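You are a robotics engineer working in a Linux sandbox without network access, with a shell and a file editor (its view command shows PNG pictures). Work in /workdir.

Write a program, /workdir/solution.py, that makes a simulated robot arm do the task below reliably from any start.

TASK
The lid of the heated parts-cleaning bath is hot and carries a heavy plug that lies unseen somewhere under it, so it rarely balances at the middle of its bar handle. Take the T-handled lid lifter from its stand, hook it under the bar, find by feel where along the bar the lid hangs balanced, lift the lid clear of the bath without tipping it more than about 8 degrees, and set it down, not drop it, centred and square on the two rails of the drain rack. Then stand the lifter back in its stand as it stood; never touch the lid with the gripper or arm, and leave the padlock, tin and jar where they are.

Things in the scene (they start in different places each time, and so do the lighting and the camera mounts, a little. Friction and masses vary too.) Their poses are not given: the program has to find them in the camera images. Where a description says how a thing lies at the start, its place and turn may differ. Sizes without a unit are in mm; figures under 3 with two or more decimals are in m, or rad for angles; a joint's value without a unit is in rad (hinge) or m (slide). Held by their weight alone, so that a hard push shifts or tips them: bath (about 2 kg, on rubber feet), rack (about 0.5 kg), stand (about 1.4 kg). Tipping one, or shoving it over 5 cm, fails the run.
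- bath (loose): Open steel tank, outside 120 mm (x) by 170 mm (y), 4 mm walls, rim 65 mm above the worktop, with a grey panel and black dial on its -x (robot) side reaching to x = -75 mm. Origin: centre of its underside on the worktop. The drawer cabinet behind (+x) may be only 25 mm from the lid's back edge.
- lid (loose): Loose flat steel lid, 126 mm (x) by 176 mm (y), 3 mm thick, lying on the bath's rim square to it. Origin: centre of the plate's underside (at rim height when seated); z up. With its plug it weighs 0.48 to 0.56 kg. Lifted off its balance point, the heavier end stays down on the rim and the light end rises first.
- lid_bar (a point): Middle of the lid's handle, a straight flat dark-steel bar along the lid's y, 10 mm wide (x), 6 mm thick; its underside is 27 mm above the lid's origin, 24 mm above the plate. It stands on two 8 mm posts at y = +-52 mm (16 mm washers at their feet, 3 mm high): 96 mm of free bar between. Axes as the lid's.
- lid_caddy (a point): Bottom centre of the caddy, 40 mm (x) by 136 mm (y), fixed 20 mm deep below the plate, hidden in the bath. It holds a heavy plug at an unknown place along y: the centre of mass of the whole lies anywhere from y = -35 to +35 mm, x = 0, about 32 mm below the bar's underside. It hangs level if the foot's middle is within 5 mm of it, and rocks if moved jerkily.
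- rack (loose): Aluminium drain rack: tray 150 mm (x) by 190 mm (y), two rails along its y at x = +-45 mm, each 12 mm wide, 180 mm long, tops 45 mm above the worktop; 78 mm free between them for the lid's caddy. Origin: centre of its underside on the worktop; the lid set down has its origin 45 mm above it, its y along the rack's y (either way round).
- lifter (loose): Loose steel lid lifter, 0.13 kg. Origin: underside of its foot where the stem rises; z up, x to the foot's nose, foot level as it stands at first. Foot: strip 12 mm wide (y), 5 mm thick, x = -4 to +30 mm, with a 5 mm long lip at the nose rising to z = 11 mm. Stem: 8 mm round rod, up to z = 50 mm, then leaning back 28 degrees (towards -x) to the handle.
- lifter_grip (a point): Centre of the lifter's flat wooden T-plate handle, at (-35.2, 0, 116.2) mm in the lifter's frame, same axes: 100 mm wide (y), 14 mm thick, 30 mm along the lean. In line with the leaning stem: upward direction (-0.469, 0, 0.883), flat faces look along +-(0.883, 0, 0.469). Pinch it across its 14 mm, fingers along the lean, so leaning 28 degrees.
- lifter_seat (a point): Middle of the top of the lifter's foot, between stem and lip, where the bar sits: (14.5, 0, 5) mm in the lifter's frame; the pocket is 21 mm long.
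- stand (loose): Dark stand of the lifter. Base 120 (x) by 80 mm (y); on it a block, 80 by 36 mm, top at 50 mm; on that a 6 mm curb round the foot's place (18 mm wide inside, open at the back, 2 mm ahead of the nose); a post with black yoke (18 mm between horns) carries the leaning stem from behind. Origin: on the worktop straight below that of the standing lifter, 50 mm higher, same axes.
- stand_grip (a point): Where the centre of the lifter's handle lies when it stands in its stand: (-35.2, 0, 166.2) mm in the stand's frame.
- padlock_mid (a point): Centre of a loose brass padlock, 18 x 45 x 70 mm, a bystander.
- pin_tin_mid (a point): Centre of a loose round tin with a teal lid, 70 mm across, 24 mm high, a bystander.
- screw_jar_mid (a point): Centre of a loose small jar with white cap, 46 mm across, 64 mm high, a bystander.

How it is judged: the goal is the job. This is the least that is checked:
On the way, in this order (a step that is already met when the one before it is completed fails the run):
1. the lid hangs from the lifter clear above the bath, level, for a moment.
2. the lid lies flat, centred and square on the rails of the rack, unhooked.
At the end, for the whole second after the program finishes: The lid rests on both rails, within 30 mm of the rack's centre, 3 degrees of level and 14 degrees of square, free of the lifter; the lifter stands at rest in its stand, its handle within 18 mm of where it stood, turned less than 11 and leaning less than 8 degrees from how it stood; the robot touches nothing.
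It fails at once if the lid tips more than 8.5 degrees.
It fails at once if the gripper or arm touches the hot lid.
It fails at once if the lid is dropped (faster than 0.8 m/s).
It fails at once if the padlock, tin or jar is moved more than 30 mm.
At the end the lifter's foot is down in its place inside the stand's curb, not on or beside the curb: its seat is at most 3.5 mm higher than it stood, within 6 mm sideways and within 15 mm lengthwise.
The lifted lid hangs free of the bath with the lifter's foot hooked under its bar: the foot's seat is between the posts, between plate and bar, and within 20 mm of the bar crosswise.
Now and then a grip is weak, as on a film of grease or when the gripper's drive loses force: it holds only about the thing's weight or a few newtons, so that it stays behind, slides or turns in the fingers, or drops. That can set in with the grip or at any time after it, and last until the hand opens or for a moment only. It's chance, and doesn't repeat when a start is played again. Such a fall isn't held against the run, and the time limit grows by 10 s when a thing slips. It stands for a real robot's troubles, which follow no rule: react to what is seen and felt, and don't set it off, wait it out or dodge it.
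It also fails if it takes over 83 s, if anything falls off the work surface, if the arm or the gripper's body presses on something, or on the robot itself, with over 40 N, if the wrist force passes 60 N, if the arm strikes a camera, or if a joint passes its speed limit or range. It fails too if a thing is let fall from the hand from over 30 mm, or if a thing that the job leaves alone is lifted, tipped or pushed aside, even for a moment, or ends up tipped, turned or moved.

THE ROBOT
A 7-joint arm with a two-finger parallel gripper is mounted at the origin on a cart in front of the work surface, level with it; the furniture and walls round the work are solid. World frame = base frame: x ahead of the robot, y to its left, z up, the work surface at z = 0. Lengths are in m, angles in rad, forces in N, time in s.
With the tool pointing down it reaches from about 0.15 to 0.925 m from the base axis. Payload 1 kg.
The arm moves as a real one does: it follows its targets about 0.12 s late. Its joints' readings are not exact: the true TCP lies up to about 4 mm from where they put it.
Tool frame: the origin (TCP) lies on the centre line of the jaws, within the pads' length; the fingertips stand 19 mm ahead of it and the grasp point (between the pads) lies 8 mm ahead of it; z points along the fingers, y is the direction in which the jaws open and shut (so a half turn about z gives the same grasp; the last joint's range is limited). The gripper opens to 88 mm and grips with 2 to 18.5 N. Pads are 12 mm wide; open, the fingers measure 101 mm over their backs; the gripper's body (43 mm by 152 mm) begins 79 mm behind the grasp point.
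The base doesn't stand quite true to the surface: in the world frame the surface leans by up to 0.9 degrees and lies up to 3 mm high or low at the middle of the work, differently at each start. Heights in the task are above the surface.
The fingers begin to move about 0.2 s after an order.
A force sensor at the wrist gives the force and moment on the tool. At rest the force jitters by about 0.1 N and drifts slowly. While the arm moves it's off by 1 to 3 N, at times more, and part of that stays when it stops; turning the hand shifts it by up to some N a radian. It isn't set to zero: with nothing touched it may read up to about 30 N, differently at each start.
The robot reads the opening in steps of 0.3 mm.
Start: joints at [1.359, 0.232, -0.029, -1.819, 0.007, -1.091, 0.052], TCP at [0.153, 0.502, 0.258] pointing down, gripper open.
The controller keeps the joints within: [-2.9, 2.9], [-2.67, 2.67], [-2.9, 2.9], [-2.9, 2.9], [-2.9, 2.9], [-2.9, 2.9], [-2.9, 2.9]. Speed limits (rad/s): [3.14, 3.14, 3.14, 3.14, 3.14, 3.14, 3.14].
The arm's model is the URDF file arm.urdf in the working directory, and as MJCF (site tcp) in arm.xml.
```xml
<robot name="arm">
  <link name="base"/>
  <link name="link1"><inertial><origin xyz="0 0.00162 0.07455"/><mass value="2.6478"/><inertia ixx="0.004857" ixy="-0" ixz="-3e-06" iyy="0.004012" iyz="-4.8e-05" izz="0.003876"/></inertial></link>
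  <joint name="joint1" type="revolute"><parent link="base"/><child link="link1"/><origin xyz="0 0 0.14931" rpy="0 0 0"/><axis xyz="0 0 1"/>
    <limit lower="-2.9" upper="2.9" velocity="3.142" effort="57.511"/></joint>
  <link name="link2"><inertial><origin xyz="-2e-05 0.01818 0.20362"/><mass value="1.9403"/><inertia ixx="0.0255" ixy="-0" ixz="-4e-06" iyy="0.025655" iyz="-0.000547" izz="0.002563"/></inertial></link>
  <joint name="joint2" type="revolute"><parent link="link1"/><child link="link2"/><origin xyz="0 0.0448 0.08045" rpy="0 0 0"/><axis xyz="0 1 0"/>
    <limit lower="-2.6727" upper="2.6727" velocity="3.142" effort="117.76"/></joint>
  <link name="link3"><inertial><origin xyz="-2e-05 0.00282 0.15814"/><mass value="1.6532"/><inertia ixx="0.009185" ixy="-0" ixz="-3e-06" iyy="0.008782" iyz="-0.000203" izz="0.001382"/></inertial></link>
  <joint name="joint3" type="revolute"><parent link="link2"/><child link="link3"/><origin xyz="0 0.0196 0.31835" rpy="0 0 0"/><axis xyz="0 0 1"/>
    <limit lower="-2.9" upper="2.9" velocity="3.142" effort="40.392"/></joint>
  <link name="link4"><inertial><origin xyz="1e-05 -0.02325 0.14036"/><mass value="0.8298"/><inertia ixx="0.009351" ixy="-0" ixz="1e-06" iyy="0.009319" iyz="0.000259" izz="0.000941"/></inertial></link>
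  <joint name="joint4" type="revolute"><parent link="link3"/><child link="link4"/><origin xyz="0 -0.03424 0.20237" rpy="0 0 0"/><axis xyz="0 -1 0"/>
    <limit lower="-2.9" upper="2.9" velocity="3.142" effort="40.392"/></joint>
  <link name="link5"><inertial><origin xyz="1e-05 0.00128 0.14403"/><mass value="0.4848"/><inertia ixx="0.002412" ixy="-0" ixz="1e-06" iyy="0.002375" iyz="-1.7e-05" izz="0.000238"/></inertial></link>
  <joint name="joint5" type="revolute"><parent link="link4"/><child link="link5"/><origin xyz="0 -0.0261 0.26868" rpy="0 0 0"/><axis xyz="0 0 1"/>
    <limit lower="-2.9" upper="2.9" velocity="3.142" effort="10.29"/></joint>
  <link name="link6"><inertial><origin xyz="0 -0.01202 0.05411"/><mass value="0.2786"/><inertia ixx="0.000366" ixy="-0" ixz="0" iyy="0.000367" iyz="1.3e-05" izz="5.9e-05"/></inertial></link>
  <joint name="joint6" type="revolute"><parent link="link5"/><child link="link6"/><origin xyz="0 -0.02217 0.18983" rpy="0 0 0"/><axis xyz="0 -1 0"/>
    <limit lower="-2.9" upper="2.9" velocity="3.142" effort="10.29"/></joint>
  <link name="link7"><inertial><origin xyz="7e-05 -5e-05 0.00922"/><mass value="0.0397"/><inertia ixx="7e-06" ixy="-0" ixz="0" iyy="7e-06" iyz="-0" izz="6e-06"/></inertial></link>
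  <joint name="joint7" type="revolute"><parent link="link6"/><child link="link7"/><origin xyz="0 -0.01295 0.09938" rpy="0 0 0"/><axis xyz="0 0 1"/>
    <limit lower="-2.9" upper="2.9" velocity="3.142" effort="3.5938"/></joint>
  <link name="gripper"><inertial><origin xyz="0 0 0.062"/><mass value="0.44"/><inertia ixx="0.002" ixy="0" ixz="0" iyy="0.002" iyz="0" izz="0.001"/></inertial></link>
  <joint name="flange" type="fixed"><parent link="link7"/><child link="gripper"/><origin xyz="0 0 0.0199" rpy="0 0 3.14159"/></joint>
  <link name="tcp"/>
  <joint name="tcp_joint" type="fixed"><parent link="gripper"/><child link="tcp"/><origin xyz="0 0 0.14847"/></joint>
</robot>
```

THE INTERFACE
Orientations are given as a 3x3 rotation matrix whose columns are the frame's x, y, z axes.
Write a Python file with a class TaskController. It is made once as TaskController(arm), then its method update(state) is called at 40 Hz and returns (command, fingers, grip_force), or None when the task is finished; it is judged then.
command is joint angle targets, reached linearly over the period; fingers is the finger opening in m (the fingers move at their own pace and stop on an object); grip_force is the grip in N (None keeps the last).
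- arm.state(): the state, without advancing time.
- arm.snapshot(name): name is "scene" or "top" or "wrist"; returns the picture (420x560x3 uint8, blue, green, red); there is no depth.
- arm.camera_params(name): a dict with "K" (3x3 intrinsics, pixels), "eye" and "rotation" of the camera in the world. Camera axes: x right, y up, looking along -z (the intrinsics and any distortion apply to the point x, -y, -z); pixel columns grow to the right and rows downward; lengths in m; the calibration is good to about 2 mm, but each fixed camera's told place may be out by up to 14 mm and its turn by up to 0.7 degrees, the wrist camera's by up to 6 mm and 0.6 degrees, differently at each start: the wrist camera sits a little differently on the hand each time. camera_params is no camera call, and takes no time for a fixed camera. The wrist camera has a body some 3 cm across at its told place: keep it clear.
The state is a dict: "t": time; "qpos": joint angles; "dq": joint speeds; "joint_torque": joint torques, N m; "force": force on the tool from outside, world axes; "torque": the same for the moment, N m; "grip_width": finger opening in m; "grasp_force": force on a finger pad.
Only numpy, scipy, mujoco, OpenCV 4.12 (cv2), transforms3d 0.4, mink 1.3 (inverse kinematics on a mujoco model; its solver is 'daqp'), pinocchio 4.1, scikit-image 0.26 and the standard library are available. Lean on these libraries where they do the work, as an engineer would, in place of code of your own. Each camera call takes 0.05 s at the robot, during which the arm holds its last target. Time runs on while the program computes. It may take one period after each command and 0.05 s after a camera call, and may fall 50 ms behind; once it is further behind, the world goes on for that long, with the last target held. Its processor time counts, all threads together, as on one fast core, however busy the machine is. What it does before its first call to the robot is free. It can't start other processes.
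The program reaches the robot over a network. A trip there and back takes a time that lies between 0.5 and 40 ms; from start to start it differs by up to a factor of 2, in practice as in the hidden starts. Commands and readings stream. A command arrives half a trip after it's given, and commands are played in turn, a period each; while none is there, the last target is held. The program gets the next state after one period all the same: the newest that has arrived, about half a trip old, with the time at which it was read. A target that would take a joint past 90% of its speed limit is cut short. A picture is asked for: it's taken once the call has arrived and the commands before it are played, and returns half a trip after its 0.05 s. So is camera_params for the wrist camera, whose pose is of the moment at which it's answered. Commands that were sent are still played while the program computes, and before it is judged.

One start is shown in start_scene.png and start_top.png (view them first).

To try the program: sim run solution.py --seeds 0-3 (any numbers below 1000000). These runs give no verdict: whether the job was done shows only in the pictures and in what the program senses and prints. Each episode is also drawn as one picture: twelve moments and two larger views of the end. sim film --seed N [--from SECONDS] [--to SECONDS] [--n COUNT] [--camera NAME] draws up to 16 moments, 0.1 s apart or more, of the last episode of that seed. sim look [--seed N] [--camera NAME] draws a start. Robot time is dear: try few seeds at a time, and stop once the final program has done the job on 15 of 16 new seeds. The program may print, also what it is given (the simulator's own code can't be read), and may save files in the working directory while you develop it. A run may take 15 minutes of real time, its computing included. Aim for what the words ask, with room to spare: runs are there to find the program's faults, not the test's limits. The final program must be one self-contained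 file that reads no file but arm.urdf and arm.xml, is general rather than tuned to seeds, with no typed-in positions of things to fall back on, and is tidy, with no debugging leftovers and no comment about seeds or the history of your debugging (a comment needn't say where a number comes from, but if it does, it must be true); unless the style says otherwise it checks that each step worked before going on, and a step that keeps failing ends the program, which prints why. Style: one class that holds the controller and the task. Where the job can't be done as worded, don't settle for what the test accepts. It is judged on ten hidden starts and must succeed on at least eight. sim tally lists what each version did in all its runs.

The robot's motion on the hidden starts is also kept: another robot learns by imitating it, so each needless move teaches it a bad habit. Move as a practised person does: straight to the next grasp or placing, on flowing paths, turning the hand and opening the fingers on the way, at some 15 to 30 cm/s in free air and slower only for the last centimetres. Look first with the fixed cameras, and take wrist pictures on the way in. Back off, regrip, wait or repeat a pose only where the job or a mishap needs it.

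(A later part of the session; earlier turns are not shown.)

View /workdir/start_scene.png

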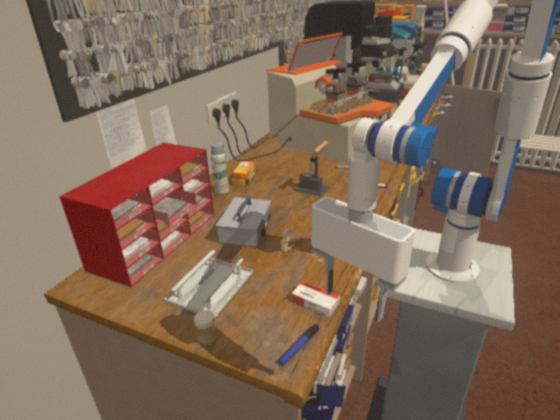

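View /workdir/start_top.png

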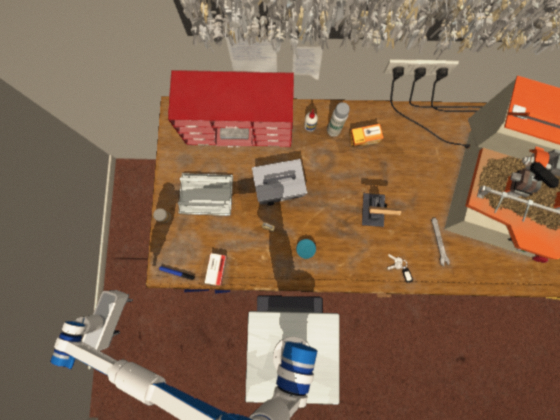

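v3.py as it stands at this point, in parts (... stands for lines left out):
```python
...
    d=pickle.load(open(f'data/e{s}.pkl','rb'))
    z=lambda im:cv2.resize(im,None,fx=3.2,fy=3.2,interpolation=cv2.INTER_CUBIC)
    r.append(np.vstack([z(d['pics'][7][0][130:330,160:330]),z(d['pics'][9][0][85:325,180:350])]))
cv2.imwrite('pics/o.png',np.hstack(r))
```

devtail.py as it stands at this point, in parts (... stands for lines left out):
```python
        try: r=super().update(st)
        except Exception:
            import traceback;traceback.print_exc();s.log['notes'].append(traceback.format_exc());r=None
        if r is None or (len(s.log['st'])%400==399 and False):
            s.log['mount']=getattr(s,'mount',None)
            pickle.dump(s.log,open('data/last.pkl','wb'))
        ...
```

```bash
cd /workdir; python - <<'E'
s=open('solution.py').read()
s=s.replace("ANY_COLOUR = (0, 0, 0)","ANY_COLOUR, ANY_HUE = 'colour', 'hue'")
s=s.replace("(0.007, 0.05, 0.015), ANY_COLOUR","(0.007, 0.05, 0.015), ANY_HUE")
s=s.replace("""            fall = colours[:, :-4] - colours[:, 4:]
            strength = (0.6 * norm(fall, axis=2) if box.tint == ANY_COLOUR
""","""            if box.tint == ANY_HUE:
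                colours = 900 * colours / (colours.sum(2, keepdims=True) + 30)
            fall = colours[:, :-4] - colours[:, 4:]
            strength = (0.6 * norm(fall, axis=2) if box.tint in (ANY_COLOUR, ANY_HUE)
""")
open('solution.py','w').write(s)
E
cat > t6.py <<'E'
from solution import *
import pickle,sys
np.set_printoptions(precision=1,suppress=True,linewidth=170)
c=TaskController(None);rows=[]
for s in sys.argv[1:]:
    d=pickle.load(open(f'data/r{s}.pkl','rb'));ims=[];print(s,[n for n in d['notes'] if 'touch' in n][0])
    R={r:[] for r in(.001,.002,.003)}
    for k,K,cam,prior,boxes,spread,bl,reach,(T,q) in d['fits']:
        if len(boxes)==1 and boxes[0][1]==(0.007, 0.05, 0.015):
            im=d['pics'][k][2];v=View(cv2.GaussianBlur(np.float32(im),(0,0),.7),K,cam);c.state={'grip_width':.014};bl=c.hand(cam@inv(d['mount']))
            for r in R:
                T,q=c.fit(v,prior,[Box(np.eye(4),(.007,.05,.015),ANY_HUE,r)],spread,bl,10);R[r].append(np.r_[offset(prior,T)*([1e3]*3+[57.3]*3),q*100])
            ims.append(cv2.resize(im[165:420,230:300],None,fx=2.4,fy=2.4,interpolation=cv2.INTER_CUBIC))
    for r in R: print('  ',r,np.mean(R[r],0),np.ptp(R[r],axis=0))
    rows+= [ims[0],ims[3],ims[-2],ims[-1]]
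n=len(rows)//2
cv2.imwrite('pics/o.png',np.vstack([np.hstack(rows[:n]),np.hstack(rows[n:2*n])]))
E
python t6.py 0 1 2 3 4
```

View /workdir/pics/o.png

```text
0 13.2 touch [-0.2 -1.0 1.3 0.0 -0.0 0.0]
   0.001 [ 0.   0.3  0.9  0.1  0.  -0.3 90.2] [ 0.1  0.6  0.7  0.2  0.1  0.1 11.3]
   0.002 [ 0.   0.8  1.9  0.1 -0.  -0.3 95.9] [0.1 0.3 0.5 0.2 0.1 0.2 9.9]
   0.003 [ 0.   1.3  2.9  0.  -0.  -0.3 95.3] [0.1 0.4 0.5 0.1 0.  0.1 8.6]
1 13.1 touch [0.1 -1.1 0.4 0.1 0.0 0.0]
   0.001 [-0.   0.2 -0.9 -0.   0.1 -0.1 75.3] [ 0.3  0.7  2.7  0.2  0.1  0.6 36.2]
   0.002 [-0.   0.7  0.2 -0.1  0.1 -0.1 79.8] [ 0.2  0.3  2.6  0.1  0.1  0.6 36.2]
   0.003 [-0.1  1.2  1.2 -0.2  0.1 -0.  92. ] [ 0.2  0.5  2.7  0.1  0.1  0.5 13.1]
2 13.6 touch [-0.3 -1.7 3.5 -0.0 -0.0 0.0]
   0.001 [-0.  -0.2  1.7 -0.1  0.  -0.2 84.9] [ 0.5  1.   4.2  0.3  0.1  0.2 11.6]
   0.002 [ 0.   0.6  3.2 -0.1  0.  -0.1 91.1] [0.5 0.8 3.7 0.3 0.1 0.2 6.9]
   0.003 [ 0.   1.   4.2 -0.1  0.1 -0.2 89.3] [ 0.5  0.9  3.9  0.3  0.1  0.3 15.8]
3 12.5 touch [-0.1 -0.5 0.4 0.0 -0.0 0.0]
   0.001 [-0.1 -0.2 -0.3 -0.1  0.1 -0.3 91.6] [ 0.2  1.3  1.9  0.4  0.1  0.2 14.1]
   0.002 [-0.1  0.5  0.9 -0.1  0.1 -0.3 95.6] [0.1 0.5 1.1 0.3 0.1 0.2 9.4]
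   0.003 [-0.1  0.9  1.9 -0.1  0.1 -0.3 95.6] [0.1 0.6 1.2 0.2 0.1 0.2 9.6]
4 12.8 touch [-0.1 -0.5 0.5 0.0 -0.0 0.0]
   0.001 [-0.5 -0.9 -4.4  0.1  0.  -0.2 91. ] [ 0.5  0.9  4.2  0.1  0.   0.8 15.6]
   0.002 [-0.4 -0.4 -3.2  0.1  0.  -0.1 90.7] [0.2 0.7 2.2 0.1 0.  0.6 5. ]
   0.003 [-0.4  0.1 -1.3 -0.1  0.1 -0.1 91.4] [0.2 0.3 0.4 0.1 0.1 0.5 9.7]
```

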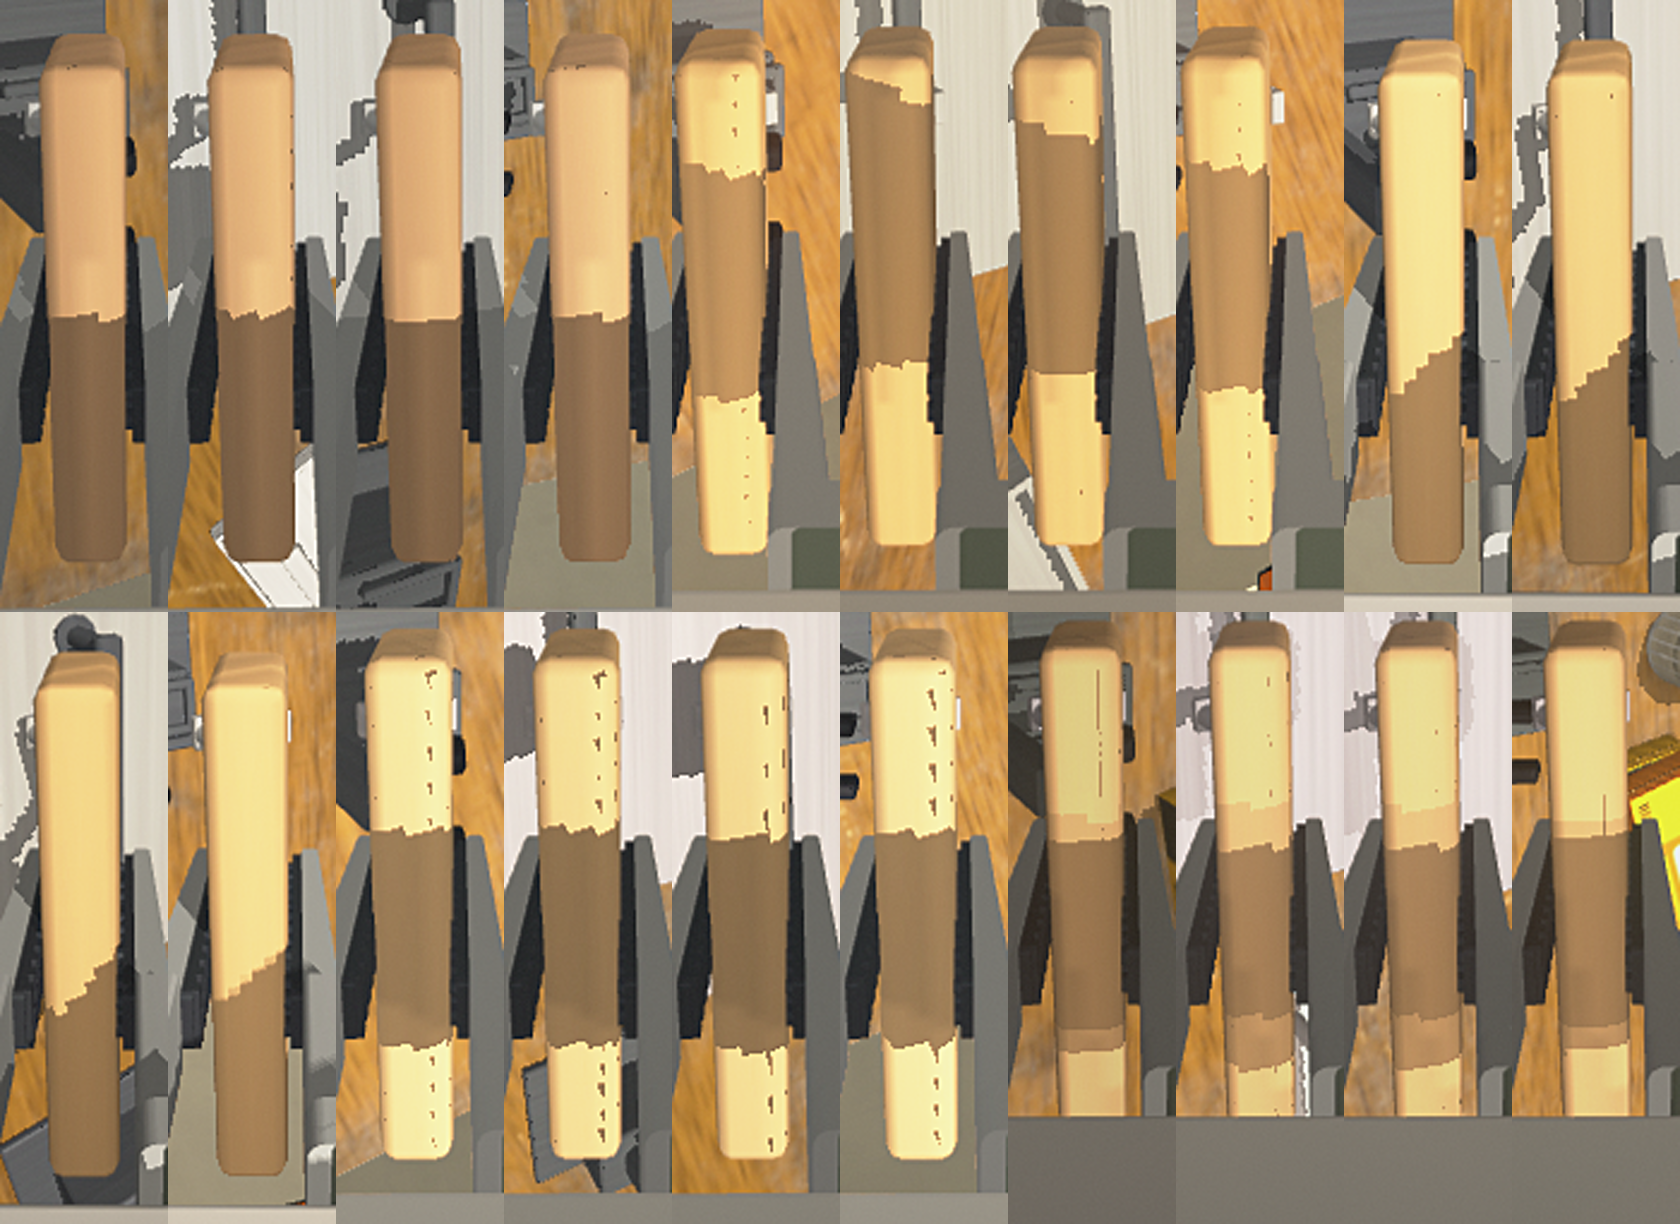

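```bash
cd /workdir; sed -i 's/ANY_HUE, 0.002)/ANY_HUE, 0.003)/; s/^TRIAL_LIFT = 0.0035/TRIAL_LIFT = 0.0045/' solution.py; python show.py 1; F='hold|touch|probe|land|placed|stood|end|grip' ./go.sh 5 6 7 8 9 | grep -v drawn
```

View /workdir/pics/f.png

```text
seed 5: ran (27.73 s, 0.29 s of it while the program computed)
  peaks (forces smoothed over 0.04 s; joint_speed as a share of its limit): {'wrist_N': 9.66, 'joint_speed': 0.32}
  printed:
    Done.
    6.3 grip 0.014 18.4
    6.3 hold [-0.1 0.1 -1.0 -0.0 0.0 -0.0] 0.9888
    8.7 hold [-0.2 -0.2 -2.2 -0.0 0.0 -0.2] 0.978
    9.8 hold [-0.2 -0.3 -2.0 -0.0 0.0 -0.2] 1
    12.4 touch [0.0 -0.0 -0.9 0.1 -0.0 0.0]
    13.4 hold [-0.1 -0.0 -2.4 0.0 0.0 -0.2] 0.8586
    13.4 probe 0 [0.01 -0.08 4.97] [0.1 0.2 3.1 0.8 0.6 -0.1]
    14.7 hold [-0.0 0.1 -1.7 0.0 0.0 -0.2] 0.9697
    18.5 land [0.4 1.7 -2.7 -0.1 0.1 -0.0] 0.003243
    19.1 hold [-0.2 -0.1 -1.8 0.0 0.0 -0.2] 0.9901
    19.1 placed [1.3 3.0 48.0 -0.1 0.0 -0.3]
    22.9 hold [-0.1 -0.1 -1.4 0.1 0.0 -0.1] 0.9663
    25.0 stood [-0.1 0.0 -0.3 -0.0 -0.1 0.0]
    26.4 end [-1.1 -1.0 -1.2 0.2 -0.2 -0.0]
seed 6: ran (32.44 s, 0.28 s of it while the program computed)
  peaks (forces smoothed over 0.04 s; joint_speed as a share of its limit): {'wrist_N': 11.5, 'joint_speed': 0.34}
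  printed:
    Done.
    6.4 grip 0.01372 18.47
    6.4 hold [-0.0 0.8 2.3 -0.0 0.0 -0.1] 0.93
    10.0 hold [0.0 0.7 2.7 -0.0 0.0 -0.3] 0.96
    11.1 hold [0.0 0.6 2.5 -0.0 0.0 -0.3] 0.9505
    13.5 touch [-0.2 -0.8 1.0 0.0 -0.0 0.0]
    14.5 hold [0.1 0.8 2.8 -0.1 0.1 -0.2] 0.9515
    14.5 probe 0 [0.09 -0.30 4.02] [0.2 -1.5 3.5 -3.1 -0.3 0.1]
    17.4 touch [-0.2 -0.7 0.8 0.0 -0.0 -0.0]
    18.4 hold [0.1 0.9 2.8 -0.1 0.1 -0.3] 0.9417
    18.4 probe 0.02569 [0.01 -0.03 5.16] [0.6 0.5 3.4 0.3 0.6 0.6]
    19.7 hold [0.1 0.9 2.6 -0.1 0.1 -0.3] 0.9569
    24.6 land [-0.2 -1.3 4.5 -0.2 -0.0 -0.0] -0.004616
    25.2 hold [0.0 0.8 2.7 -0.1 0.1 -0.2] 0.98
    25.2 placed [1.3 -0.2 38.9 -0.4 0.5 0.0]
    27.6 hold [0.1 0.8 3.0 -0.1 0.1 -0.1] 0.9192
    29.8 stood [0.4 -0.2 -0.0 -0.0 -0.1 -0.0]
    31.1 end [-0.9 -0.7 1.9 0.1 -0.4 -0.1]
seed 7: ran (32.05 s, 0.28 s of it while the program computed)
  peaks (forces smoothed over 0.04 s; joint_speed as a share of its limit): {'wrist_N': 13.48, 'joint_speed': 0.65}
  printed:
    Done.
    6.7 grip 0.014 18.5
    6.8 hold [-0.1 0.9 2.2 -0.1 0.0 -0.1] 0.9647
    9.8 hold [-0.2 0.5 1.7 -0.2 0.1 -0.2] 0.9405
    10.9 hold [-0.2 0.4 1.4 -0.1 0.1 -0.2] 0.9765
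    13.3 touch [-0.0 -0.5 0.7 0.0 -0.0 0.0]
    14.3 hold [-0.2 0.5 1.1 -0.1 0.1 -0.3] 0.9294
    14.3 probe 0 [0.08 -0.01 4.33] [0.6 1.5 3.7 2.8 -0.2 -0.5]
    17.1 touch [-0.2 -0.8 0.8 0.1 -0.0 0.0]
    18.1 hold [-0.2 0.6 1.3 -0.1 0.1 -0.3] 0.9412
    18.1 probe -0.019 [-0.12 -0.08 5.26] [1.7 1.5 3.2 -0.5 0.3 -1.1]
    19.4 hold [-0.1 0.6 1.7 -0.1 0.1 -0.3] 0.9524
    22.7 land [0.0 0.4 -0.0 -0.1 0.0 -0.0] 0.0002086
    23.2 hold [-0.2 0.7 1.9 -0.1 0.1 -0.3] 0.9765
    23.2 placed [0.3 1.8 47.3 -0.1 0.5 0.2]
    27.2 hold [-0.2 0.6 1.7 -0.1 0.0 -0.1] 0.9405
    29.4 stood [0.6 -0.4 0.0 -0.1 -0.1 0.0]
    30.8 end [-0.7 -1.0 2.1 0.4 -0.6 -0.1]
seed 8: ran (34.24 s, 0.29 s of it while the program computed)
  peaks (forces smoothed over 0.04 s; joint_speed as a share of its limit): {'wrist_N': 15.78, 'joint_speed': 0.45}
  printed:
    Done.
    6.2 grip 0.014 18.44
    6.3 hold [0.1 0.4 2.5 -0.1 0.1 -0.0] 0.988
    9.3 hold [-0.2 -0.2 1.3 -0.1 0.1 -0.4] 0.8941
    10.4 hold [-0.2 -0.3 1.2 -0.2 0.1 -0.3] 0.8941
    12.8 touch [-0.2 -0.8 0.7 0.0 -0.0 -0.0]
    13.8 hold [0.3 0.4 2.4 -0.1 0.1 -0.1] 0.7831
    13.8 probe 0 [-0.04 0.01 4.51] [0.4 1.3 3.5 2.6 -0.2 -0.5]
    16.6 touch [-0.3 -0.8 0.8 0.1 -0.0 -0.0]
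    17.6 hold [0.4 0.4 2.6 -0.1 0.1 -0.1] 0.759
    17.6 probe -0.01624 [0.21 -0.17 4.77] [1.5 0.3 2.6 -2.4 0.3 -1.0]
    20.4 touch [-0.5 -1.0 0.6 0.1 -0.0 0.0]
    21.4 hold [0.4 0.4 2.5 -0.1 0.1 -0.1] 0.759
    21.4 probe -0.009367 [-0.03 0.14 4.94] [1.8 2.4 3.2 0.1 0.6 -1.4]
    22.7 hold [0.2 0.2 1.7 -0.1 0.1 -0.2] 0.759
    26.3 land [0.1 -0.3 2.7 -0.2 0.0 -0.0] -0.002532
    26.9 hold [0.0 0.2 2.1 -0.1 0.1 -0.3] 1
    26.9 placed [1.1 2.0 43.6 -1.2 0.5 -0.2]
    29.4 hold [-0.0 0.0 1.8 -0.0 0.0 -0.1] 0.9167
    31.6 stood [0.3 -0.2 -0.2 -0.0 -0.1 0.0]
    32.9 end [-0.8 -1.0 1.1 0.2 -0.3 -0.0]
seed 9: ran (36.5 s, 0.28 s of it while the program computed)
  peaks (forces smoothed over 0.04 s; joint_speed as a share of its limit): {'wrist_N': 10.05, 'joint_speed': 0.36}
  printed:
    Done.
    6.6 grip 0.014 18.42
    6.6 hold [0.1 0.1 0.6 -0.0 0.0 0.0] 0.9397
    8.9 hold [0.0 0.1 0.7 0.0 0.1 -0.3] 0.9914
    10.0 hold [0.1 0.0 0.6 0.1 0.0 -0.4] 0.9914
    12.6 touch [0.1 0.1 -1.0 0.0 0.0 -0.0]
    13.6 hold [0.1 0.0 -0.0 0.0 0.0 -0.4] 0.9217
    13.6 probe 0 [-0.00 -0.08 4.15] [0.4 -2.4 3.6 -3.2 -0.3 0.4]
    16.7 touch [0.1 0.2 -1.0 0.0 0.0 -0.0]
    17.7 hold [0.1 0.1 0.4 -0.1 0.1 -0.3] 0.9397
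    17.7 probe 0.02249 [0.03 0.06 4.89] [1.8 -1.0 4.0 1.6 0.5 1.3]
    20.7 touch [0.0 0.2 -1.0 0.0 0.0 -0.0]
    21.8 hold [0.1 0.1 0.1 -0.0 0.0 -0.3] 0.913
    21.8 probe 0.01609 [0.09 -0.05 5.10] [3.0 -1.9 3.5 -0.1 0.1 1.6]
    23.1 hold [0.2 0.1 0.5 -0.1 0.0 -0.4] 0.9655
    27.1 land [0.5 -0.3 2.5 -0.1 0.1 -0.0] -0.002329
    27.7 hold [0.0 0.1 0.5 -0.1 0.1 -0.3] 1
    27.7 placed [1.3 -0.2 41.9 -0.5 0.4 0.0]
    31.6 hold [0.1 0.1 0.6 -0.0 0.0 0.1] 0.9655
    33.8 stood [0.4 -0.2 -0.4 -0.0 -0.1 0.0]
    35.2 end [0.2 -1.4 -0.7 0.3 -0.1 -0.1]
```

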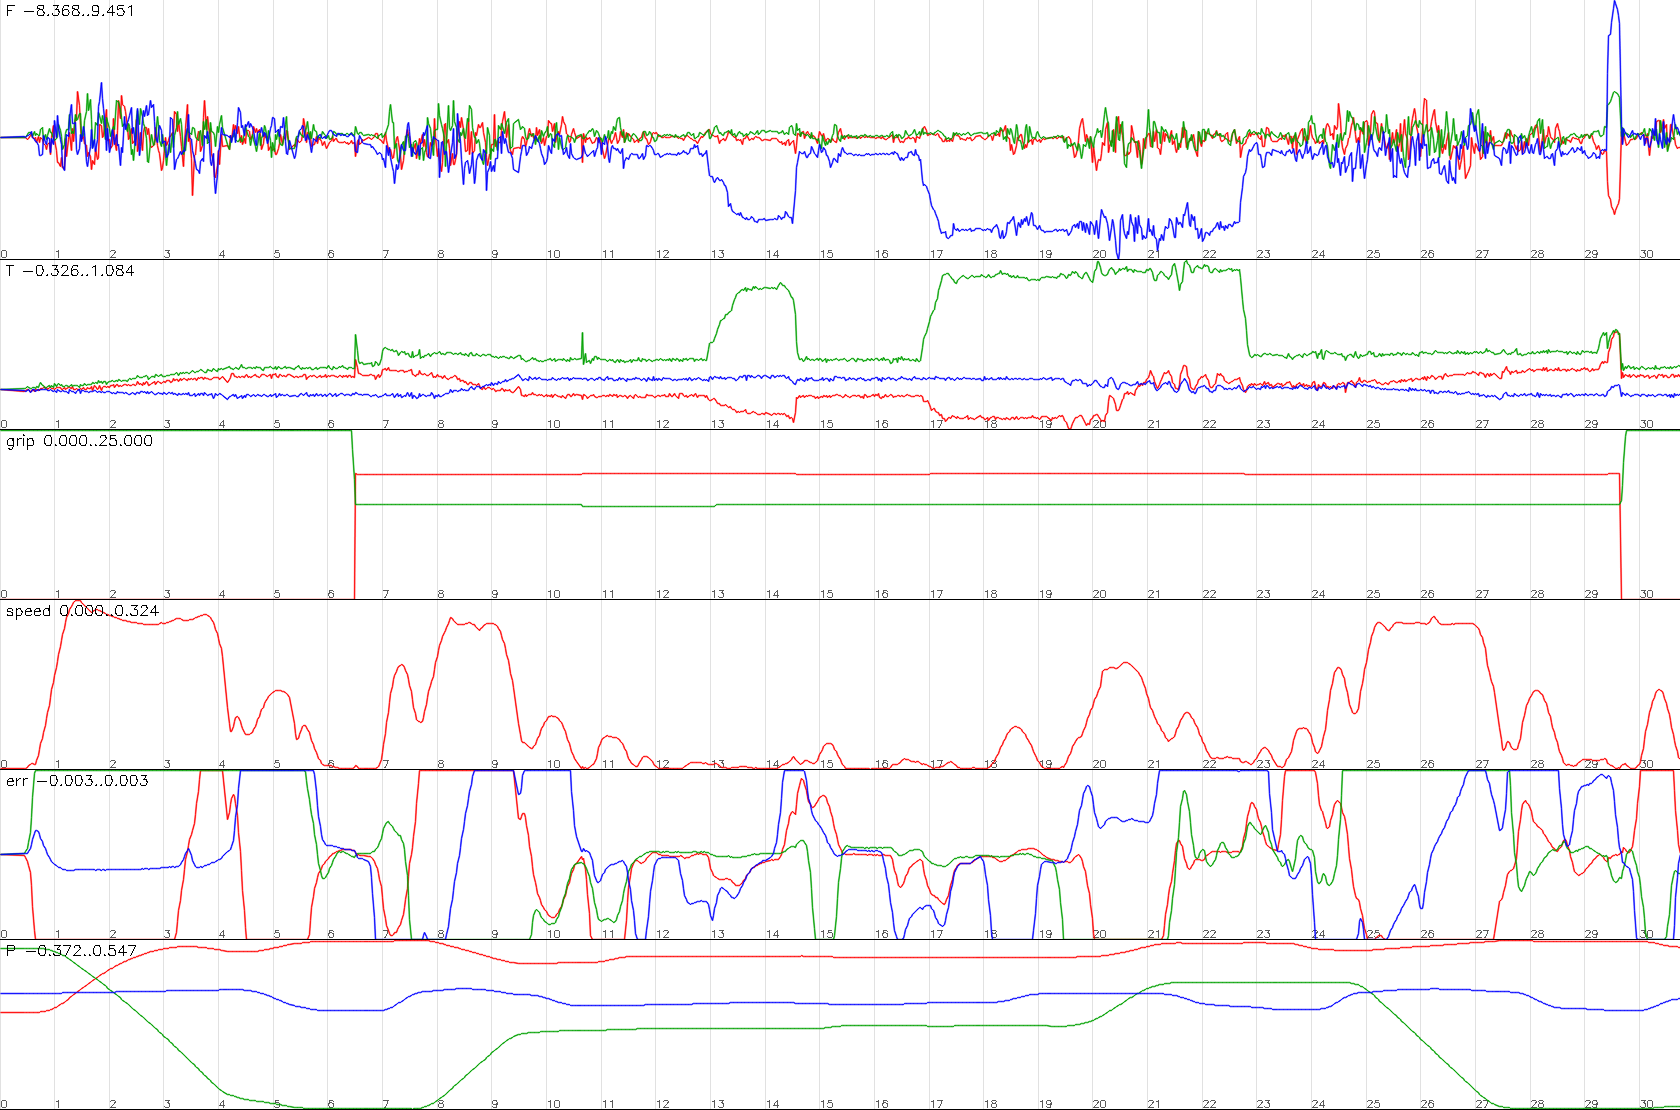

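```bash
cd /workdir; cp solution.py v1.py; python - <<'E'
s=open('solution.py').read()
a=s.index("    def update(self, state):"); b=s.index("    # -------------------------------------------------------------------- motion")
new='''    def update(self, state):
        self.state = state
        self.forces.append(state['force'])
        if self.goal is None:
            self.joints.update(state['qpos'])
            self.goal = self.tool()
        if self.holding and state['grip_width'] < EMPTY:
            self.script = self.recover_lifter()
        try:
            if norm(state['force'] - self.forces[0]) > FORCE_LIMIT:
                raise RuntimeError('the hand ran into something')
            next(self.script)
        except StopIteration:
            return None
        except RuntimeError as reason:
            print(f'Stopped at {state["t"]:.1f} s: {reason}.')
            return None
        return self.next_command(), self.fingers, GRIP_FORCE

    def note(self, *what):
        pass

    # ------------------------------------------------------------------ the task

    def run(self):
        self.survey()
        yield from self.approach_stand()
        yield from self.work()

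    def work(self):
        """Each round takes the lifter and stands it back; only a mishap needs a second one."""
        for _ in range(4):
            if (yield from self.take_lifter()) and not self.lid_on_rack:
                yield from self.move_lid()
                yield from self.return_to_stand()
            yield from self.stand_lifter()
            if self.lid_on_rack and (yield from self.withdraw()):
                print('Done: the lid is on the rack and the lifter in its stand.')
                return
        raise RuntimeError('four rounds with the lifter did not finish the job')

    def recover_lifter(self):
        """The fingers have closed on nothing: carry on if the lifter dropped into its stand."""
        print('The lifter slipped out of the fingers.')
        self.holding, self.fingers = False, AJAR
        self.halt()
        if norm(offset(self.home @ HOLD, self.goal)[:3]) > 0.13:
            raise RuntimeError('the lifter fell away from its stand, where it cannot be gripped')
        if not ((yield from self.withdraw()) and self.lid_on_rack):
            yield from self.work()

    def move_lid(self):
        if not (yield from self.approach_lid()):
            return
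        if (yield from self.balance_lid()) and (yield from self.lift_lid()):
            yield from self.carry_to_rack()
        yield from self.unhook()

    def survey(self):
        """Find the things with the top camera and calibrate the wrist camera."""
        top = self.view_from(self.arm.snapshot('top'), self.arm.camera_params('top'))
        self.calibrate(self.view_from(self.arm.snapshot('wrist'), self.arm.camera_params('wrist')))
        features = self.colour_features(top.image)
        lid = self.search(top, features, 'lid') @ pose((0, 0, RIM_HEIGHT))
        rack = self.search(top, features, 'rack', taken=lid)
        flat = (0.005, 0.005, 1e-4, 1e-4, 1e-4, 0.06)
        self.rough = {'lid': self.fit(top, lid, LID[:1], flat, reach=3)[0],
                      'rack': self.fit(top, rack, RACK, flat, reach=3)[0],
                      'stand': self.search(top, features, 'stand')}
        self.note('survey', *self.rough.values())

    def approach_stand(self):
        above = self.rough['stand'] @ IN_STAND @ HOLD @ pose((0, 0, -0.12))
        self.move(above, 0.29, ramp=0.9, bow=self.arc(above))
        yield from self.wait(0.45)
        self.stand = self.locate('stand', self.picture(), self.rough['stand'], LOADED_STAND, FAR, 36)
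        self.fingers = AJAR
        self.move(self.stand @ IN_STAND @ HOLD, 0.15, ramp=0.8)
        yield from self.wait(0.55)
        self.stand = self.locate('stand', self.picture(), self.stand, LOADED_STAND, NEAR, 12)
        self.home = self.lifter = self.stand @ IN_STAND
        self.lid = pose((self.stand - self.rough['stand'])[:3, 3] * (1, 1, 0)) @ self.rough['lid']

    def take_lifter(self):
        """Pinch the handle and draw the foot out of the curb. True if the lifter came along."""
        self.hold = HOLD
        self.move(self.lifter @ HOLD, 0.1, ramp=0.4)
        yield from self.wait(0.1)
        self.fingers = 0.0
        for _ in self.pause(1.0):
            yield
            if self.gripping():
                break
        yield from self.pause(0.1)
        if abs(self.state['grip_width'] - HANDLE_THICKNESS) > 0.004:
            raise RuntimeError('the fingers did not close on the handle')
        self.holding = True
        self.handle_as_gripped = self.see_handle(self.picture(), inv(HOLD) @ HANDLE)
        if not self.gripping():
            print('The grip is weak.')
            return False
        self.move(self.lifter @ pose((-0.002, 0, 0.011)) @ HOLD, 0.05, ramp=0.22)
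        yield from self.wait(-0.05)
        self.look_past_lifter()
        return self.grip_is_sound()

    def approach_lid(self):
        """Bring the foot down in front of the bar and slide it under. False if the grip gave."""
        self.move(self.home @ pose((0.008, 0, 0.1)) @ self.hold, 0.2, ramp=0.45)
        yield from self.wait(0.5)
        self.move(self.seat_at(-HOOK_BACK - 0.01, self.along, 0.04), 0.28, ramp=0.8, bow=(0, 0, 0.025))
        yield from self.wait(0.3)
        self.lid = self.see_lid(self.lid, FAR, 30)
        if not self.grip_is_sound():
            return False
        self.move(self.seat_at(-HOOK_BACK, self.along, -HOOK_DROP), 0.1, ramp=0.5)
        yield from self.wait(0.1)
        self.lid = self.see_lid(self.lid, NEAR, 6)
        if not self.grip_is_sound():
            return False
        self.move(self.seat_at(0, self.along, -HOOK_DROP), 0.06, ramp=0.4)
        yield from self.wait(0.25)
        return True

    def balance_lid(self):
        """Try the lid's weight, shifting towards the heavy end, until it hangs level."""
        for _ in range(5):
            self.move(self.seat_at(0, self.along, -0.005), 0.04, ramp=0.3)
            yield from self.wait(-0.1)
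            load = yield from self.try_weight()
            if load is None:
                print('The lid did not come up with the lifter.')
                return False
            change = offset(self.lid, self.raised_lid)
            rise, tilt = change[2], change[3]
            self.note('probe', self.along, load, change)
            if not self.grip_is_sound():
                return False
            if abs(tilt) < LEVEL and rise - RIM_HALF_LENGTH * abs(tilt) > 0.001:
                return True
            self.move(self.seat_at(0, self.along, -0.004), 0.03, ramp=0.3)
            yield from self.wait(0.05)
            self.along = self.estimate_balance_point(load, tilt)
        raise RuntimeError('five tries found no balance point')

    def try_weight(self):
        """Raise the bar a little. Returns the load on the foot (lid's axes), or None."""
        self.tare = yield from self.weigh()
        touch = yield from self.feel(pose((0, 0, 0.011)) @ self.goal, 0.012,
                                     lambda force: self.tare[2] - force[2] > 1.5)
        if touch is None:
            return None
        self.note('touch', offset(self.seat_at(0, self.along, 0), touch))
        goal = pose((0, 0, (touch - self.goal)[2, 3] + TRIAL_LIFT)) @ self.goal
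        bar = (0, self.along, BAR_HEIGHT)
        for _ in range(2):
            self.move(goal, 0.02, ramp=0.25)
            yield from self.wait(-LAG)
            load = self.lid[:3, :3].T @ (self.tare - (yield from self.weigh()))
            self.raised_lid = self.see_lid(self.lid @ pose((0, 0, 0.003)), HANGING, 8)
            rise = transform(inv(self.lid) @ self.raised_lid, bar)[2] - BAR_HEIGHT
            self.note('rise', rise)
            if rise > 0.002:
                return load if load[2] > 2.0 else None
            goal = pose((0, 0, 0.0035 - max(rise, 0))) @ self.goal
        return None

    def estimate_balance_point(self, load, tilt):
        """Update the belief in the lid's weight and centre of mass after a try that tilted it.

        The lid then bears on the rim at its heavy end and on that edge of the foot, and
        the moments about the rim balance. The camera tells which end rose.
        """
        side, tilt = -np.sign(tilt), abs(tilt)
        span = RIM_HALF_LENGTH - side * self.along - FOOT_BEARING
        moment = load[2] * (span - BAR_HEIGHT * tilt) + side * load[1] * (BAR_HEIGHT + span * tilt)
        lever = RIM_HALF_LENGTH - side * CENTRES + (MASS_DEPTH - BAR_HEIGHT) * tilt
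        self.belief *= 1e-3 + np.exp(-0.5 * ((WEIGHTS * lever - moment) / (0.18 * span)) ** 2)
        self.belief *= 1e-6 + (side * (CENTRES - self.along) > 0.8 * FOOT_BEARING)
        return float((self.belief * CENTRES).sum() / self.belief.sum())

    def lift_lid(self):
        """Lift the lid clear of the bath. False if it is back on the bath."""
        seated = self.goal
        self.carried = inv(self.tool()) @ self.raised_lid
        lost = yield from self.feel(pose((0, 0, CARRY_LIFT)) @ seated, 0.07, self.unloaded, ramp=0.55)
        if lost is not None:
            print('The lid slipped back onto the bath.')
            yield from self.pause(LAG)
            return False
        lid = self.see_lid(self.tool() @ self.carried, HANGING, 20)
        change = offset(self.lid, lid)
        self.note('hang', change)
        self.carried = inv(self.tool()) @ lid
        if norm(change[3:5]) > 3 * LEVEL or change[2] < CARRY_LIFT - 0.015:
            print('The lid does not hang well.')
            yield from self.set_down(pose((self.lid - lid)[:3, 3]) @ self.goal)
            return False
        return True

    def carry_to_rack(self):
        rails = self.corrected_rack() @ pose((0, 0, RAIL_HEIGHT))
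        landed = upright(rails) @ inv(upright(self.goal @ self.carried)) @ self.goal
        above = pose((0, 0, (self.goal - landed)[2, 3])) @ landed
        self.move(above, 0.2, ramp=1.1, bow=(-0.015, 0, 0))
        yield from self.wait(0.55)
        yield from self.set_down(landed)
        miss = offset(rails, self.lid)
        self.note('placed', miss)
        if norm(miss[:2]) > 0.015 or abs(miss[2]) > 0.012 or norm(miss[3:5]) > np.radians(3):
            raise RuntimeError('the lid does not lie flat and centred on the rails')
        self.lid_on_rack = True

    def corrected_rack(self):
        """The rack's pose, less the top camera's error as seen at the bath and at the stand."""
        lid, stand, rack = (self.rough[name][:3, 3] for name in ('lid', 'stand', 'rack'))
        share = np.clip((rack - lid)[:2] @ (stand - lid)[:2] / norm((stand - lid)[:2]) ** 2, 0, 1)
        error = (1 - share) * (self.lid[:3, 3] - lid) + share * (self.stand[:3, 3] - stand)
        return pose(error) @ self.rough['rack']

    def set_down(self, landed):
        """Lower the lid until its weight is off the foot, and the foot clear of the bar."""
        self.move(pose((0, 0, 0.008)) @ landed, 0.1, ramp=0.6)
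        yield from self.wait(0.2)
        touch = yield from self.feel(pose((0, 0, -0.014)) @ landed, 0.02, self.unloaded)
        if touch is None:
            raise RuntimeError('the lid did not come to rest')
        self.note('land', (touch - landed)[2, 3])
        self.move(pose((0, 0, (touch - self.goal)[2, 3] - 0.007)) @ self.goal, 0.04, ramp=0.15)
        yield from self.wait(-0.05)
        sunk = self.hold
        view = self.look_past_lifter()
        expected = touch @ inv(self.hold) @ sunk @ self.carried
        self.lid = self.locate('lid', view, expected, LID_SET_DOWN, NEAR, 4)

    def unhook(self):
        if not self.lid_on_rack:
            self.lid_before_unhook()
        along = transform(inv(self.lid) @ self.goal @ inv(self.hold), SEAT)[1]
        self.note('unhook', transform(inv(self.lid) @ self.goal @ inv(self.hold), SEAT))
        self.move(self.seat_at(0, along, -HOOK_DROP), 0.05, ramp=0.2)
        yield from self.wait(0.2)
        self.move(self.seat_at(-HOOK_BACK - 0.005, along, -HOOK_DROP), 0.08, ramp=0.35)
        yield from self.wait(0.2)

    def lid_before_unhook(self):
        self.look_past_lifter()

    def return_to_stand(self):
        clear = self.seat_at(-HOOK_BACK - 0.015, self.along, 0.075)
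        self.move(clear, 0.2, ramp=0.45)
        yield from self.wait(0.5)
        self.move(self.home @ pose((0.005, 0, 0.1)) @ self.hold, 0.28, ramp=0.8, bow=(0, 0, 0.02))
        yield from self.wait(0.35)
        view = self.look_past_lifter()
        if self.lid_on_rack and np.mean([self.tare[2] - force[2] for force in self.forces]) > 3.0:
            raise RuntimeError('the lid is still on the lifter')
        self.move(self.home @ pose((-0.002, 0, 0.011)) @ self.hold, 0.15, ramp=0.6)
        yield from self.wait(0.1)

    def stand_lifter(self):
        """Lower the foot into the curb, feeling for its place if it lands on it, and let go."""
        heights = {}
        for spot in CURB_SEARCH:
            heights[spot] = yield from self.lower_foot(spot)
            if heights[spot] < max(0.0035, max(heights.values()) - 0.0035):
                break
        else:
            yield from self.lower_foot(min(heights, key=heights.get))
        self.holding, self.fingers = False, AJAR
        for _ in self.pause(1.0):
            yield
            if self.state['grip_width'] > 2 * HANDLE_THICKNESS:
                self.lifter = self.home
                return
        raise RuntimeError('the fingers do not open')

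    def lower_foot(self, spot):
        """Touch down at this offset from the foot's place; return the height of the touch."""
        place = self.home @ pose((*spot, 0))
        self.move(place @ pose((-0.002, 0, 0.011)) @ self.hold, 0.04, ramp=0.2)
        yield from self.wait(0.1)
        tare = np.median(list(self.forces)[-8:], axis=0)
        touch = yield from self.feel(place @ pose((0, 0, -0.006)) @ self.hold, 0.015,
                                     lambda force: force[2] - tare[2] > 1.6)
        if touch is None:
            return -0.006
        self.move(touch, 0.03, ramp=0.08)
        self.note('stood', offset(self.home, touch @ inv(self.hold)))
        return offset(self.home, touch @ inv(self.hold))[2]

    def withdraw(self):
        """Draw the open hand back from the handle. True if the lifter stands as it stood."""
        self.move(self.home @ HOLD @ pose((0, 0, -0.07)), 0.15, ramp=0.45)
        yield from self.wait(-0.05)
        view = self.picture()
        stand = self.locate('stand', view, self.stand, STAND + HIDDEN_HANDLE, NEAR, 12)
        expected = pose((stand - self.stand)[:3, 3]) @ self.home @ HANDLE
        handle = self.locate('lifter', view, expected, BARE_HANDLE,
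                             (0.005, 0.005, 0.003, 0.02, 0.01, 0.05), 24)
        miss = offset(expected, handle)
        self.note('end', miss)
        self.lifter = handle @ inv(HANDLE)
        return norm(miss[:3]) < 0.008 and norm(miss[3:]) < np.radians(5)

    # ------------------------------------------------------- the lifter in the hand

    def seat_at(self, x, y, z):
        """The tool pose that puts the seat at (x, y, z) from the middle of the bar's underside."""
        return self.lid @ pose(np.array([x, y, BAR_HEIGHT + z]) - SEAT) @ self.hold

    def gripping(self):
        return self.state['grasp_force'] > 0.7 * GRIP_FORCE

    def unloaded(self, force):
        return self.tare[2] - force[2] < 2.0

    def grip_is_sound(self):
        slip = offset(HOLD, self.hold)
        sound = self.gripping() and norm(slip[:3]) < 0.006 and norm(slip[3:]) < np.radians(3)
        if not sound:
            print('The grip has given.')
        return sound

    def see_handle(self, view, expected):
        """The handle's pose in the tool frame. It can slide and turn between the pads."""
        view = view._replace(camera=self.mount)
        fits = []
        for slide in (0, 0.007, 0.014, 0.021):
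            seen, quality = self.fit(view, expected @ pose((0, 0, -slide)), BARE_HANDLE,
                                     PINCHED, self.hand(np.eye(4)), 6)
            fits.append((quality + 0.08 * (slide == 0), seen))
            if quality > 0.9:
                break
        quality, seen = max(fits, key=lambda fit: fit[0])
        self.note('hold', offset(inv(HOLD) @ HANDLE, seen), quality)
        return seen if quality > 0.5 else expected

    def look_past_lifter(self):
        """A wrist picture, from which the lifter's pose in the hand is brought up to date."""
        view = self.picture()
        expected = inv(self.hold) @ HOLD @ self.handle_as_gripped
        change = offset(expected, self.see_handle(view, expected))
        if norm(change[1:3]) > 0.0025 or abs(change[3]) > np.radians(1.5):
            slip = HANDLE @ pose((0, *change[1:3]), (change[3], 0, 0)) @ inv(HANDLE)
            self.hold = inv(slip) @ self.hold
            self.note('SLIP', change)
        return view

    def see_lid(self, expected, spread, reach):
        return self.locate('lid', self.look_past_lifter(), expected, LID, spread, reach)

'''
s=s[:a]+new+s[b:]
s=s.replace('''        self.hold = HOLD
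        self.script = self.run()''','''        self.mount = self.intrinsics = None         # the wrist camera on the hand
        self.rough = {}                             # poses from the top camera
        self.stand = self.home = self.lifter = None  # home: the lifter as it first stood
        self.lid = self.raised_lid = None           # the lid at rest, and as last tried
        self.holding = self.lid_on_rack = False
        self.hold = HOLD                            # the tool in the lifter's frame
        self.handle_as_gripped = self.carried = None  # handle and lid in the tool's frame
        self.tare = None                            # the force read with the lifter alone
        self.along = 0.0                            # where along the bar to lift
        self.belief = np.ones((len(CENTRES), len(WEIGHTS)))
        self.script = self.run()''')
s=s.replace('''OPEN, AJAR, GRIP_FORCE = 0.088, 0.05, 18.5
''','''OPEN, AJAR, EMPTY = 0.088, 0.05, 0.006
GRIP_FORCE, FORCE_LIMIT = 18.5, 35.0
''')
s=s.replace("FOOT_HALF_WIDTH = 0.006\n","FOOT_BEARING = 0.005    # half the width on which the foot bears\nHANDLE_THICKNESS = 0.014\n")
s=s.replace("IN_STAND = pose((0, 0, 0.05))\n","IN_STAND = pose((0, 0, 0.05))\nCURB_SEARCH = [(0, 0), (-0.002, 0.0045), (-0.002, -0.0045), (-0.005, 0), (-0.002, 0.009), (-0.002, -0.009)]\n")
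s=s.replace('''MASS_RANGE = 0.035
WEIGHT_RANGE = (0.48 * 9.81, 0.56 * 9.81)
''','''CENTRES = np.linspace(-0.035, 0.035, 71)[:, None]
WEIGHTS = np.linspace(0.48, 0.56, 21) * 9.81
LEVEL = np.radians(1.3)
''')
s=s.replace("CARRY_LIFT = 0.05\n","CARRY_LIFT = 0.045\n")
s=s.replace("LID_ON_RACK =","LID_SET_DOWN =")
s=s.replace("LID = [Box","HIDDEN_HANDLE = [LOADED_STAND[-1]._replace(tint=None)]\nBARE_HANDLE = [LIFTER[0]._replace(frame=np.eye(4))]\nLID = [Box")
s=s.replace("# Seen from above","""# How far a thing may lie from where it is expected, along and about its own axes.
FAR = (0.015, 0.015, 0.005, 0.01, 0.01, 0.06)
NEAR = (0.004, 0.004, 0.004, 0.012, 0.012, 0.03)
HANGING = (0.004, 0.004, 0.004, 0.06, 0.03, 0.03)
PINCHED = (0.001, 0.0015, 0.005, 0.03, 0.003, 0.01)

# Seen from above""")
s=s.replace('''    def feel(self, goal, speed, felt):''','''    def halt(self):
        self.goal, self.moves = self.target(), []

    def feel(self, goal, speed, felt, ramp=0.15):''').replace("self.move(goal, speed, ramp=0.15)","self.move(goal, speed, ramp)").replace("                self.goal, self.moves = self.target(), []\n","                self.halt()\n")
s=s.replace("spread, reach, holding=False):","spread, reach):").replace("        if holding:\n","        if self.holding:\n")
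open('solution.py','w').write(s)
t=open('devtail.py').read()
t=t.replace("        if r is None or","""        if r is not None and FAULT:
            name,delay,dur,kind=FAULT
            g=s.script;names=[]
            while g is not None and hasattr(g,'gi_code'): names.append(g.gi_code.co_name);g=g.gi_yieldfrom
            if name in names and not hasattr(s,'t0'): s.t0=s.clock+delay
            if hasattr(s,'t0') and s.t0<=s.clock<s.t0+dur and not hasattr(s,'over'):
                if r[1]>0 and hasattr(s,'began'): s.over=1
                elif r[1]==0:
                    s.began=1;r=(r[0],r[1],2.0) if kind=='weak' else (r[0],kind,r[2])
        if r is None: s.log['top_end']=s.arm.a.snapshot('top')
        if r is None or""")
open('devtail.py','w').write(t)
E
sed -i 's|cat solution.py devtail.py > dev.py|(cat solution.py; echo "FAULT=${FAULT:-None}"; cat devtail.py) > dev.py|' go.sh
F='hold|touch|probe|rise|land|placed|stood|end|SLIP|Trace|unhook' ./go.sh 10 11 12 | grep -v drawn
```

```text
seed 10: ran (30.8 s, 0.32 s of it while the program computed)
  peaks (forces smoothed over 0.04 s; joint_speed as a share of its limit): {'wrist_N': 9.73, 'joint_speed': 0.42}
  printed:
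    Done: the lid is on the rack and the lifter in its stand.
    6.6 hold [-0.0 0.4 1.0 -0.3 0.0 0.1] 1.02
    7.1 hold [-0.1 0.3 0.7 -0.6 0.1 0.2] 1.02
    9.9 hold [-0.2 0.3 -3.3 -0.7 0.1 -0.1] 0.961
    9.9 SLIP [-0.2 -0.1 -4.3 -0.4 0.1 -0.3]
    10.8 hold [-0.3 0.2 -3.8 -1.0 0.1 -0.1] 1.08
    13.0 touch [-0.2 -0.6 0.7 0.0 -0.0 0.0]
    14.0 hold [-0.4 0.2 -4.0 -1.3 0.1 -0.2] 0.9388
    14.0 rise 0.003437
    14.0 probe 0 [0.05 -0.16 4.94] [0.3 -1.5 3.5 -2.7 0.2 -0.0]
    16.1 touch [-0.2 -0.6 0.5 0.1 -0.0 0.0]
    17.1 hold [-0.4 0.2 -4.1 -1.2 0.1 -0.2] 0.9388
    17.1 rise 0.002844
    17.1 probe 0.01086 [-0.14 0.02 4.78] [1.6 1.7 2.8 0.4 0.4 -0.4]
    18.5 hold [-0.4 0.2 -4.2 -1.2 0.1 -0.1] 0.9976
    22.6 land -0.003782
    23.1 hold [-0.3 0.3 -3.7 -1.2 0.1 -0.1] 0.9848
    23.1 placed [-0.8 -0.4 -1.1 0.3 1.1 0.1]
    23.1 unhook [-1.17 9.78 18.39]
    25.6 hold [-0.1 0.4 -2.8 -0.7 0.1 0.1] 0.9967
    28.1 stood [0.3 -0.6 -0.8 -0.1 -0.1 -0.0]
    29.4 end [-0.9 -0.3 0.7 0.1 0.4 -0.2]
seed 11: ran (31.82 s, 0.29 s of it while the program computed)
  peaks (forces smoothed over 0.04 s; joint_speed as a share of its limit): {'wrist_N': 8.56, 'joint_speed': 0.76}
  printed:
    Done: the lid is on the rack and the lifter in its stand.
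    6.9 hold [0.1 0.4 3.0 0.1 0.0 -0.1] 1.027
    7.5 hold [0.1 0.4 3.3 0.4 0.0 -0.2] 0.963
    10.7 hold [-0.0 0.1 -0.6 -0.4 0.1 -0.4] 1.019
    10.7 SLIP [-0.1 -0.3 -3.7 -0.5 0.1 -0.2]
    11.7 hold [-0.0 0.0 -0.9 -0.6 0.0 -0.4] 1
    13.8 touch [-0.3 -0.8 1.8 0.0 -0.0 0.0]
    14.8 hold [-0.1 0.0 -1.3 -1.0 0.1 -0.3] 1.03
    14.8 rise 0.003335
    14.8 probe 0 [0.04 0.07 3.85] [0.3 -1.8 3.4 -3.1 -0.5 0.1]
    17.1 touch [-0.2 -0.9 1.6 0.0 -0.1 0.0]
    18.1 hold [-0.1 0.1 -1.3 -1.3 0.1 -0.3] 1.04
    18.1 rise 0.002938
    18.1 probe 0.02529 [-0.16 -0.01 5.07] [0.2 1.2 3.2 -0.5 0.1 0.2]
    19.5 hold [-0.1 0.1 -1.3 -1.3 0.1 -0.3] 1.05
    23.4 land -0.0009216
    23.8 hold [-0.1 0.1 -1.0 -0.9 0.1 -0.4] 1.03
    23.8 placed [0.3 0.7 -1.0 -2.1 -0.5 0.2]
    23.8 unhook [-1.01 21.89 20.37]
    26.7 hold [-0.0 0.1 -0.8 -0.6 0.0 -0.2] 0.9872
    29.1 stood [-0.3 -0.2 -0.4 -0.0 -0.0 0.0]
    30.5 end [0.1 -0.6 2.1 -0.1 0.2 -0.1]
seed 12: ran (52.23 s, 0.29 s of it while the program computed)
  peaks (forces smoothed over 0.04 s; joint_speed as a share of its limit): {'wrist_N': 9.35, 'joint_speed': 0.54}
  printed:
    The lid does not hang well.
    Done: the lid is on the rack and the lifter in its stand.
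    6.4 hold [0.0 0.5 1.0 -0.8 0.1 0.1] 1.046
    7.0 hold [-0.0 0.4 0.7 -1.2 0.2 0.1] 1.013
    8.7 hold [-0.0 0.2 0.3 -1.4 0.2 0.1] 1.035
    9.7 hold [-0.1 -0.0 0.1 -1.5 0.2 0.0] 1.024
    12.1 touch [-0.2 -0.1 -0.7 0.1 -0.0 0.0]
    13.1 hold [0.1 0.4 0.3 -1.6 0.2 0.1] 1.023
    13.1 rise 0.003357
    13.1 probe 0 [0.08 -0.11 3.97] [0.7 1.1 3.4 2.7 -0.3 -0.7]
    15.5 touch [-0.1 0.1 -0.5 0.0 -0.0 -0.0]
    16.5 hold [0.1 0.3 0.3 -1.4 0.1 0.0] 0.9891
    16.5 rise 0.003202
    16.5 probe -0.02301 [-0.03 0.16 4.74] [1.8 0.7 2.5 -1.8 1.3 -1.8]
    18.3 touch [-0.2 -2.9 4.3 0.1 -0.1 -0.0]
    19.3 hold [-0.1 -0.2 -2.2 -0.6 0.1 -0.1] 0.9811
    19.3 SLIP [-0.1 -0.6 -3.1 0.2 0.0 -0.2]
    19.3 rise 0.002752
    19.3 probe -0.0171 [0.20 -0.36 4.72] [6.5 2.0 2.6 -0.7 -3.2 -2.1]
    20.7 hold [0.1 0.2 0.3 -1.5 0.1 0.0] 1.023
    20.7 SLIP [0.1 0.4 2.5 -1.0 0.1 -0.1]
    22.4 land -0.001819
    22.9 hold [-0.1 0.1 -0.1 -2.0 0.2 0.1] 1.013
    22.9 hold [-0.1 0.1 -0.1 -1.9 0.2 0.1] 1.024
    22.9 unhook [-3.23 -21.19 11.34]
    25.9 hold [-0.0 0.4 0.5 -1.5 0.1 0.1] 0.9789
    28.4 stood [0.5 -0.3 -0.7 -0.0 -0.1 -0.0]
    30.0 hold [-0.1 0.5 1.4 -0.0 0.0 0.0] 1.046
    30.5 hold [-0.0 0.6 1.6 0.2 0.0 0.0] 1.012
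    32.3 hold [-0.1 0.2 1.0 -0.3 0.1 -0.1] 1.069
    33.4 hold [-0.2 -0.0 0.5 -0.7 0.1 -0.0] 1.058
    35.8 touch [-0.1 0.3 -0.6 0.0 -0.0 -0.0]
    36.7 hold [-0.1 0.2 0.6 -0.9 0.1 0.1] 1.024
    36.7 rise 0.004459
    36.7 probe -0.0171 [0.08 -0.20 4.98] [-0.3 0.2 4.8 1.2 0.8 0.0]
    38.1 hold [-0.1 0.2 0.6 -0.9 0.1 0.0] 1.024
    42.7 land -0.00343
    43.1 hold [-0.2 0.1 0.5 -0.8 0.1 0.1] 0.9891
    43.1 placed [-0.7 -0.8 -1.3 -0.2 -0.3 0.2]
    43.1 unhook [0.43 -16.27 18.53]
    47.1 hold [-0.1 0.2 1.2 -0.1 0.1 -0.0] 1.057
    49.5 stood [0.4 -0.3 -0.7 -0.0 -0.1 -0.0]
    50.9 end [-0.7 -0.3 0.8 0.2 -0.1 -0.0]
```

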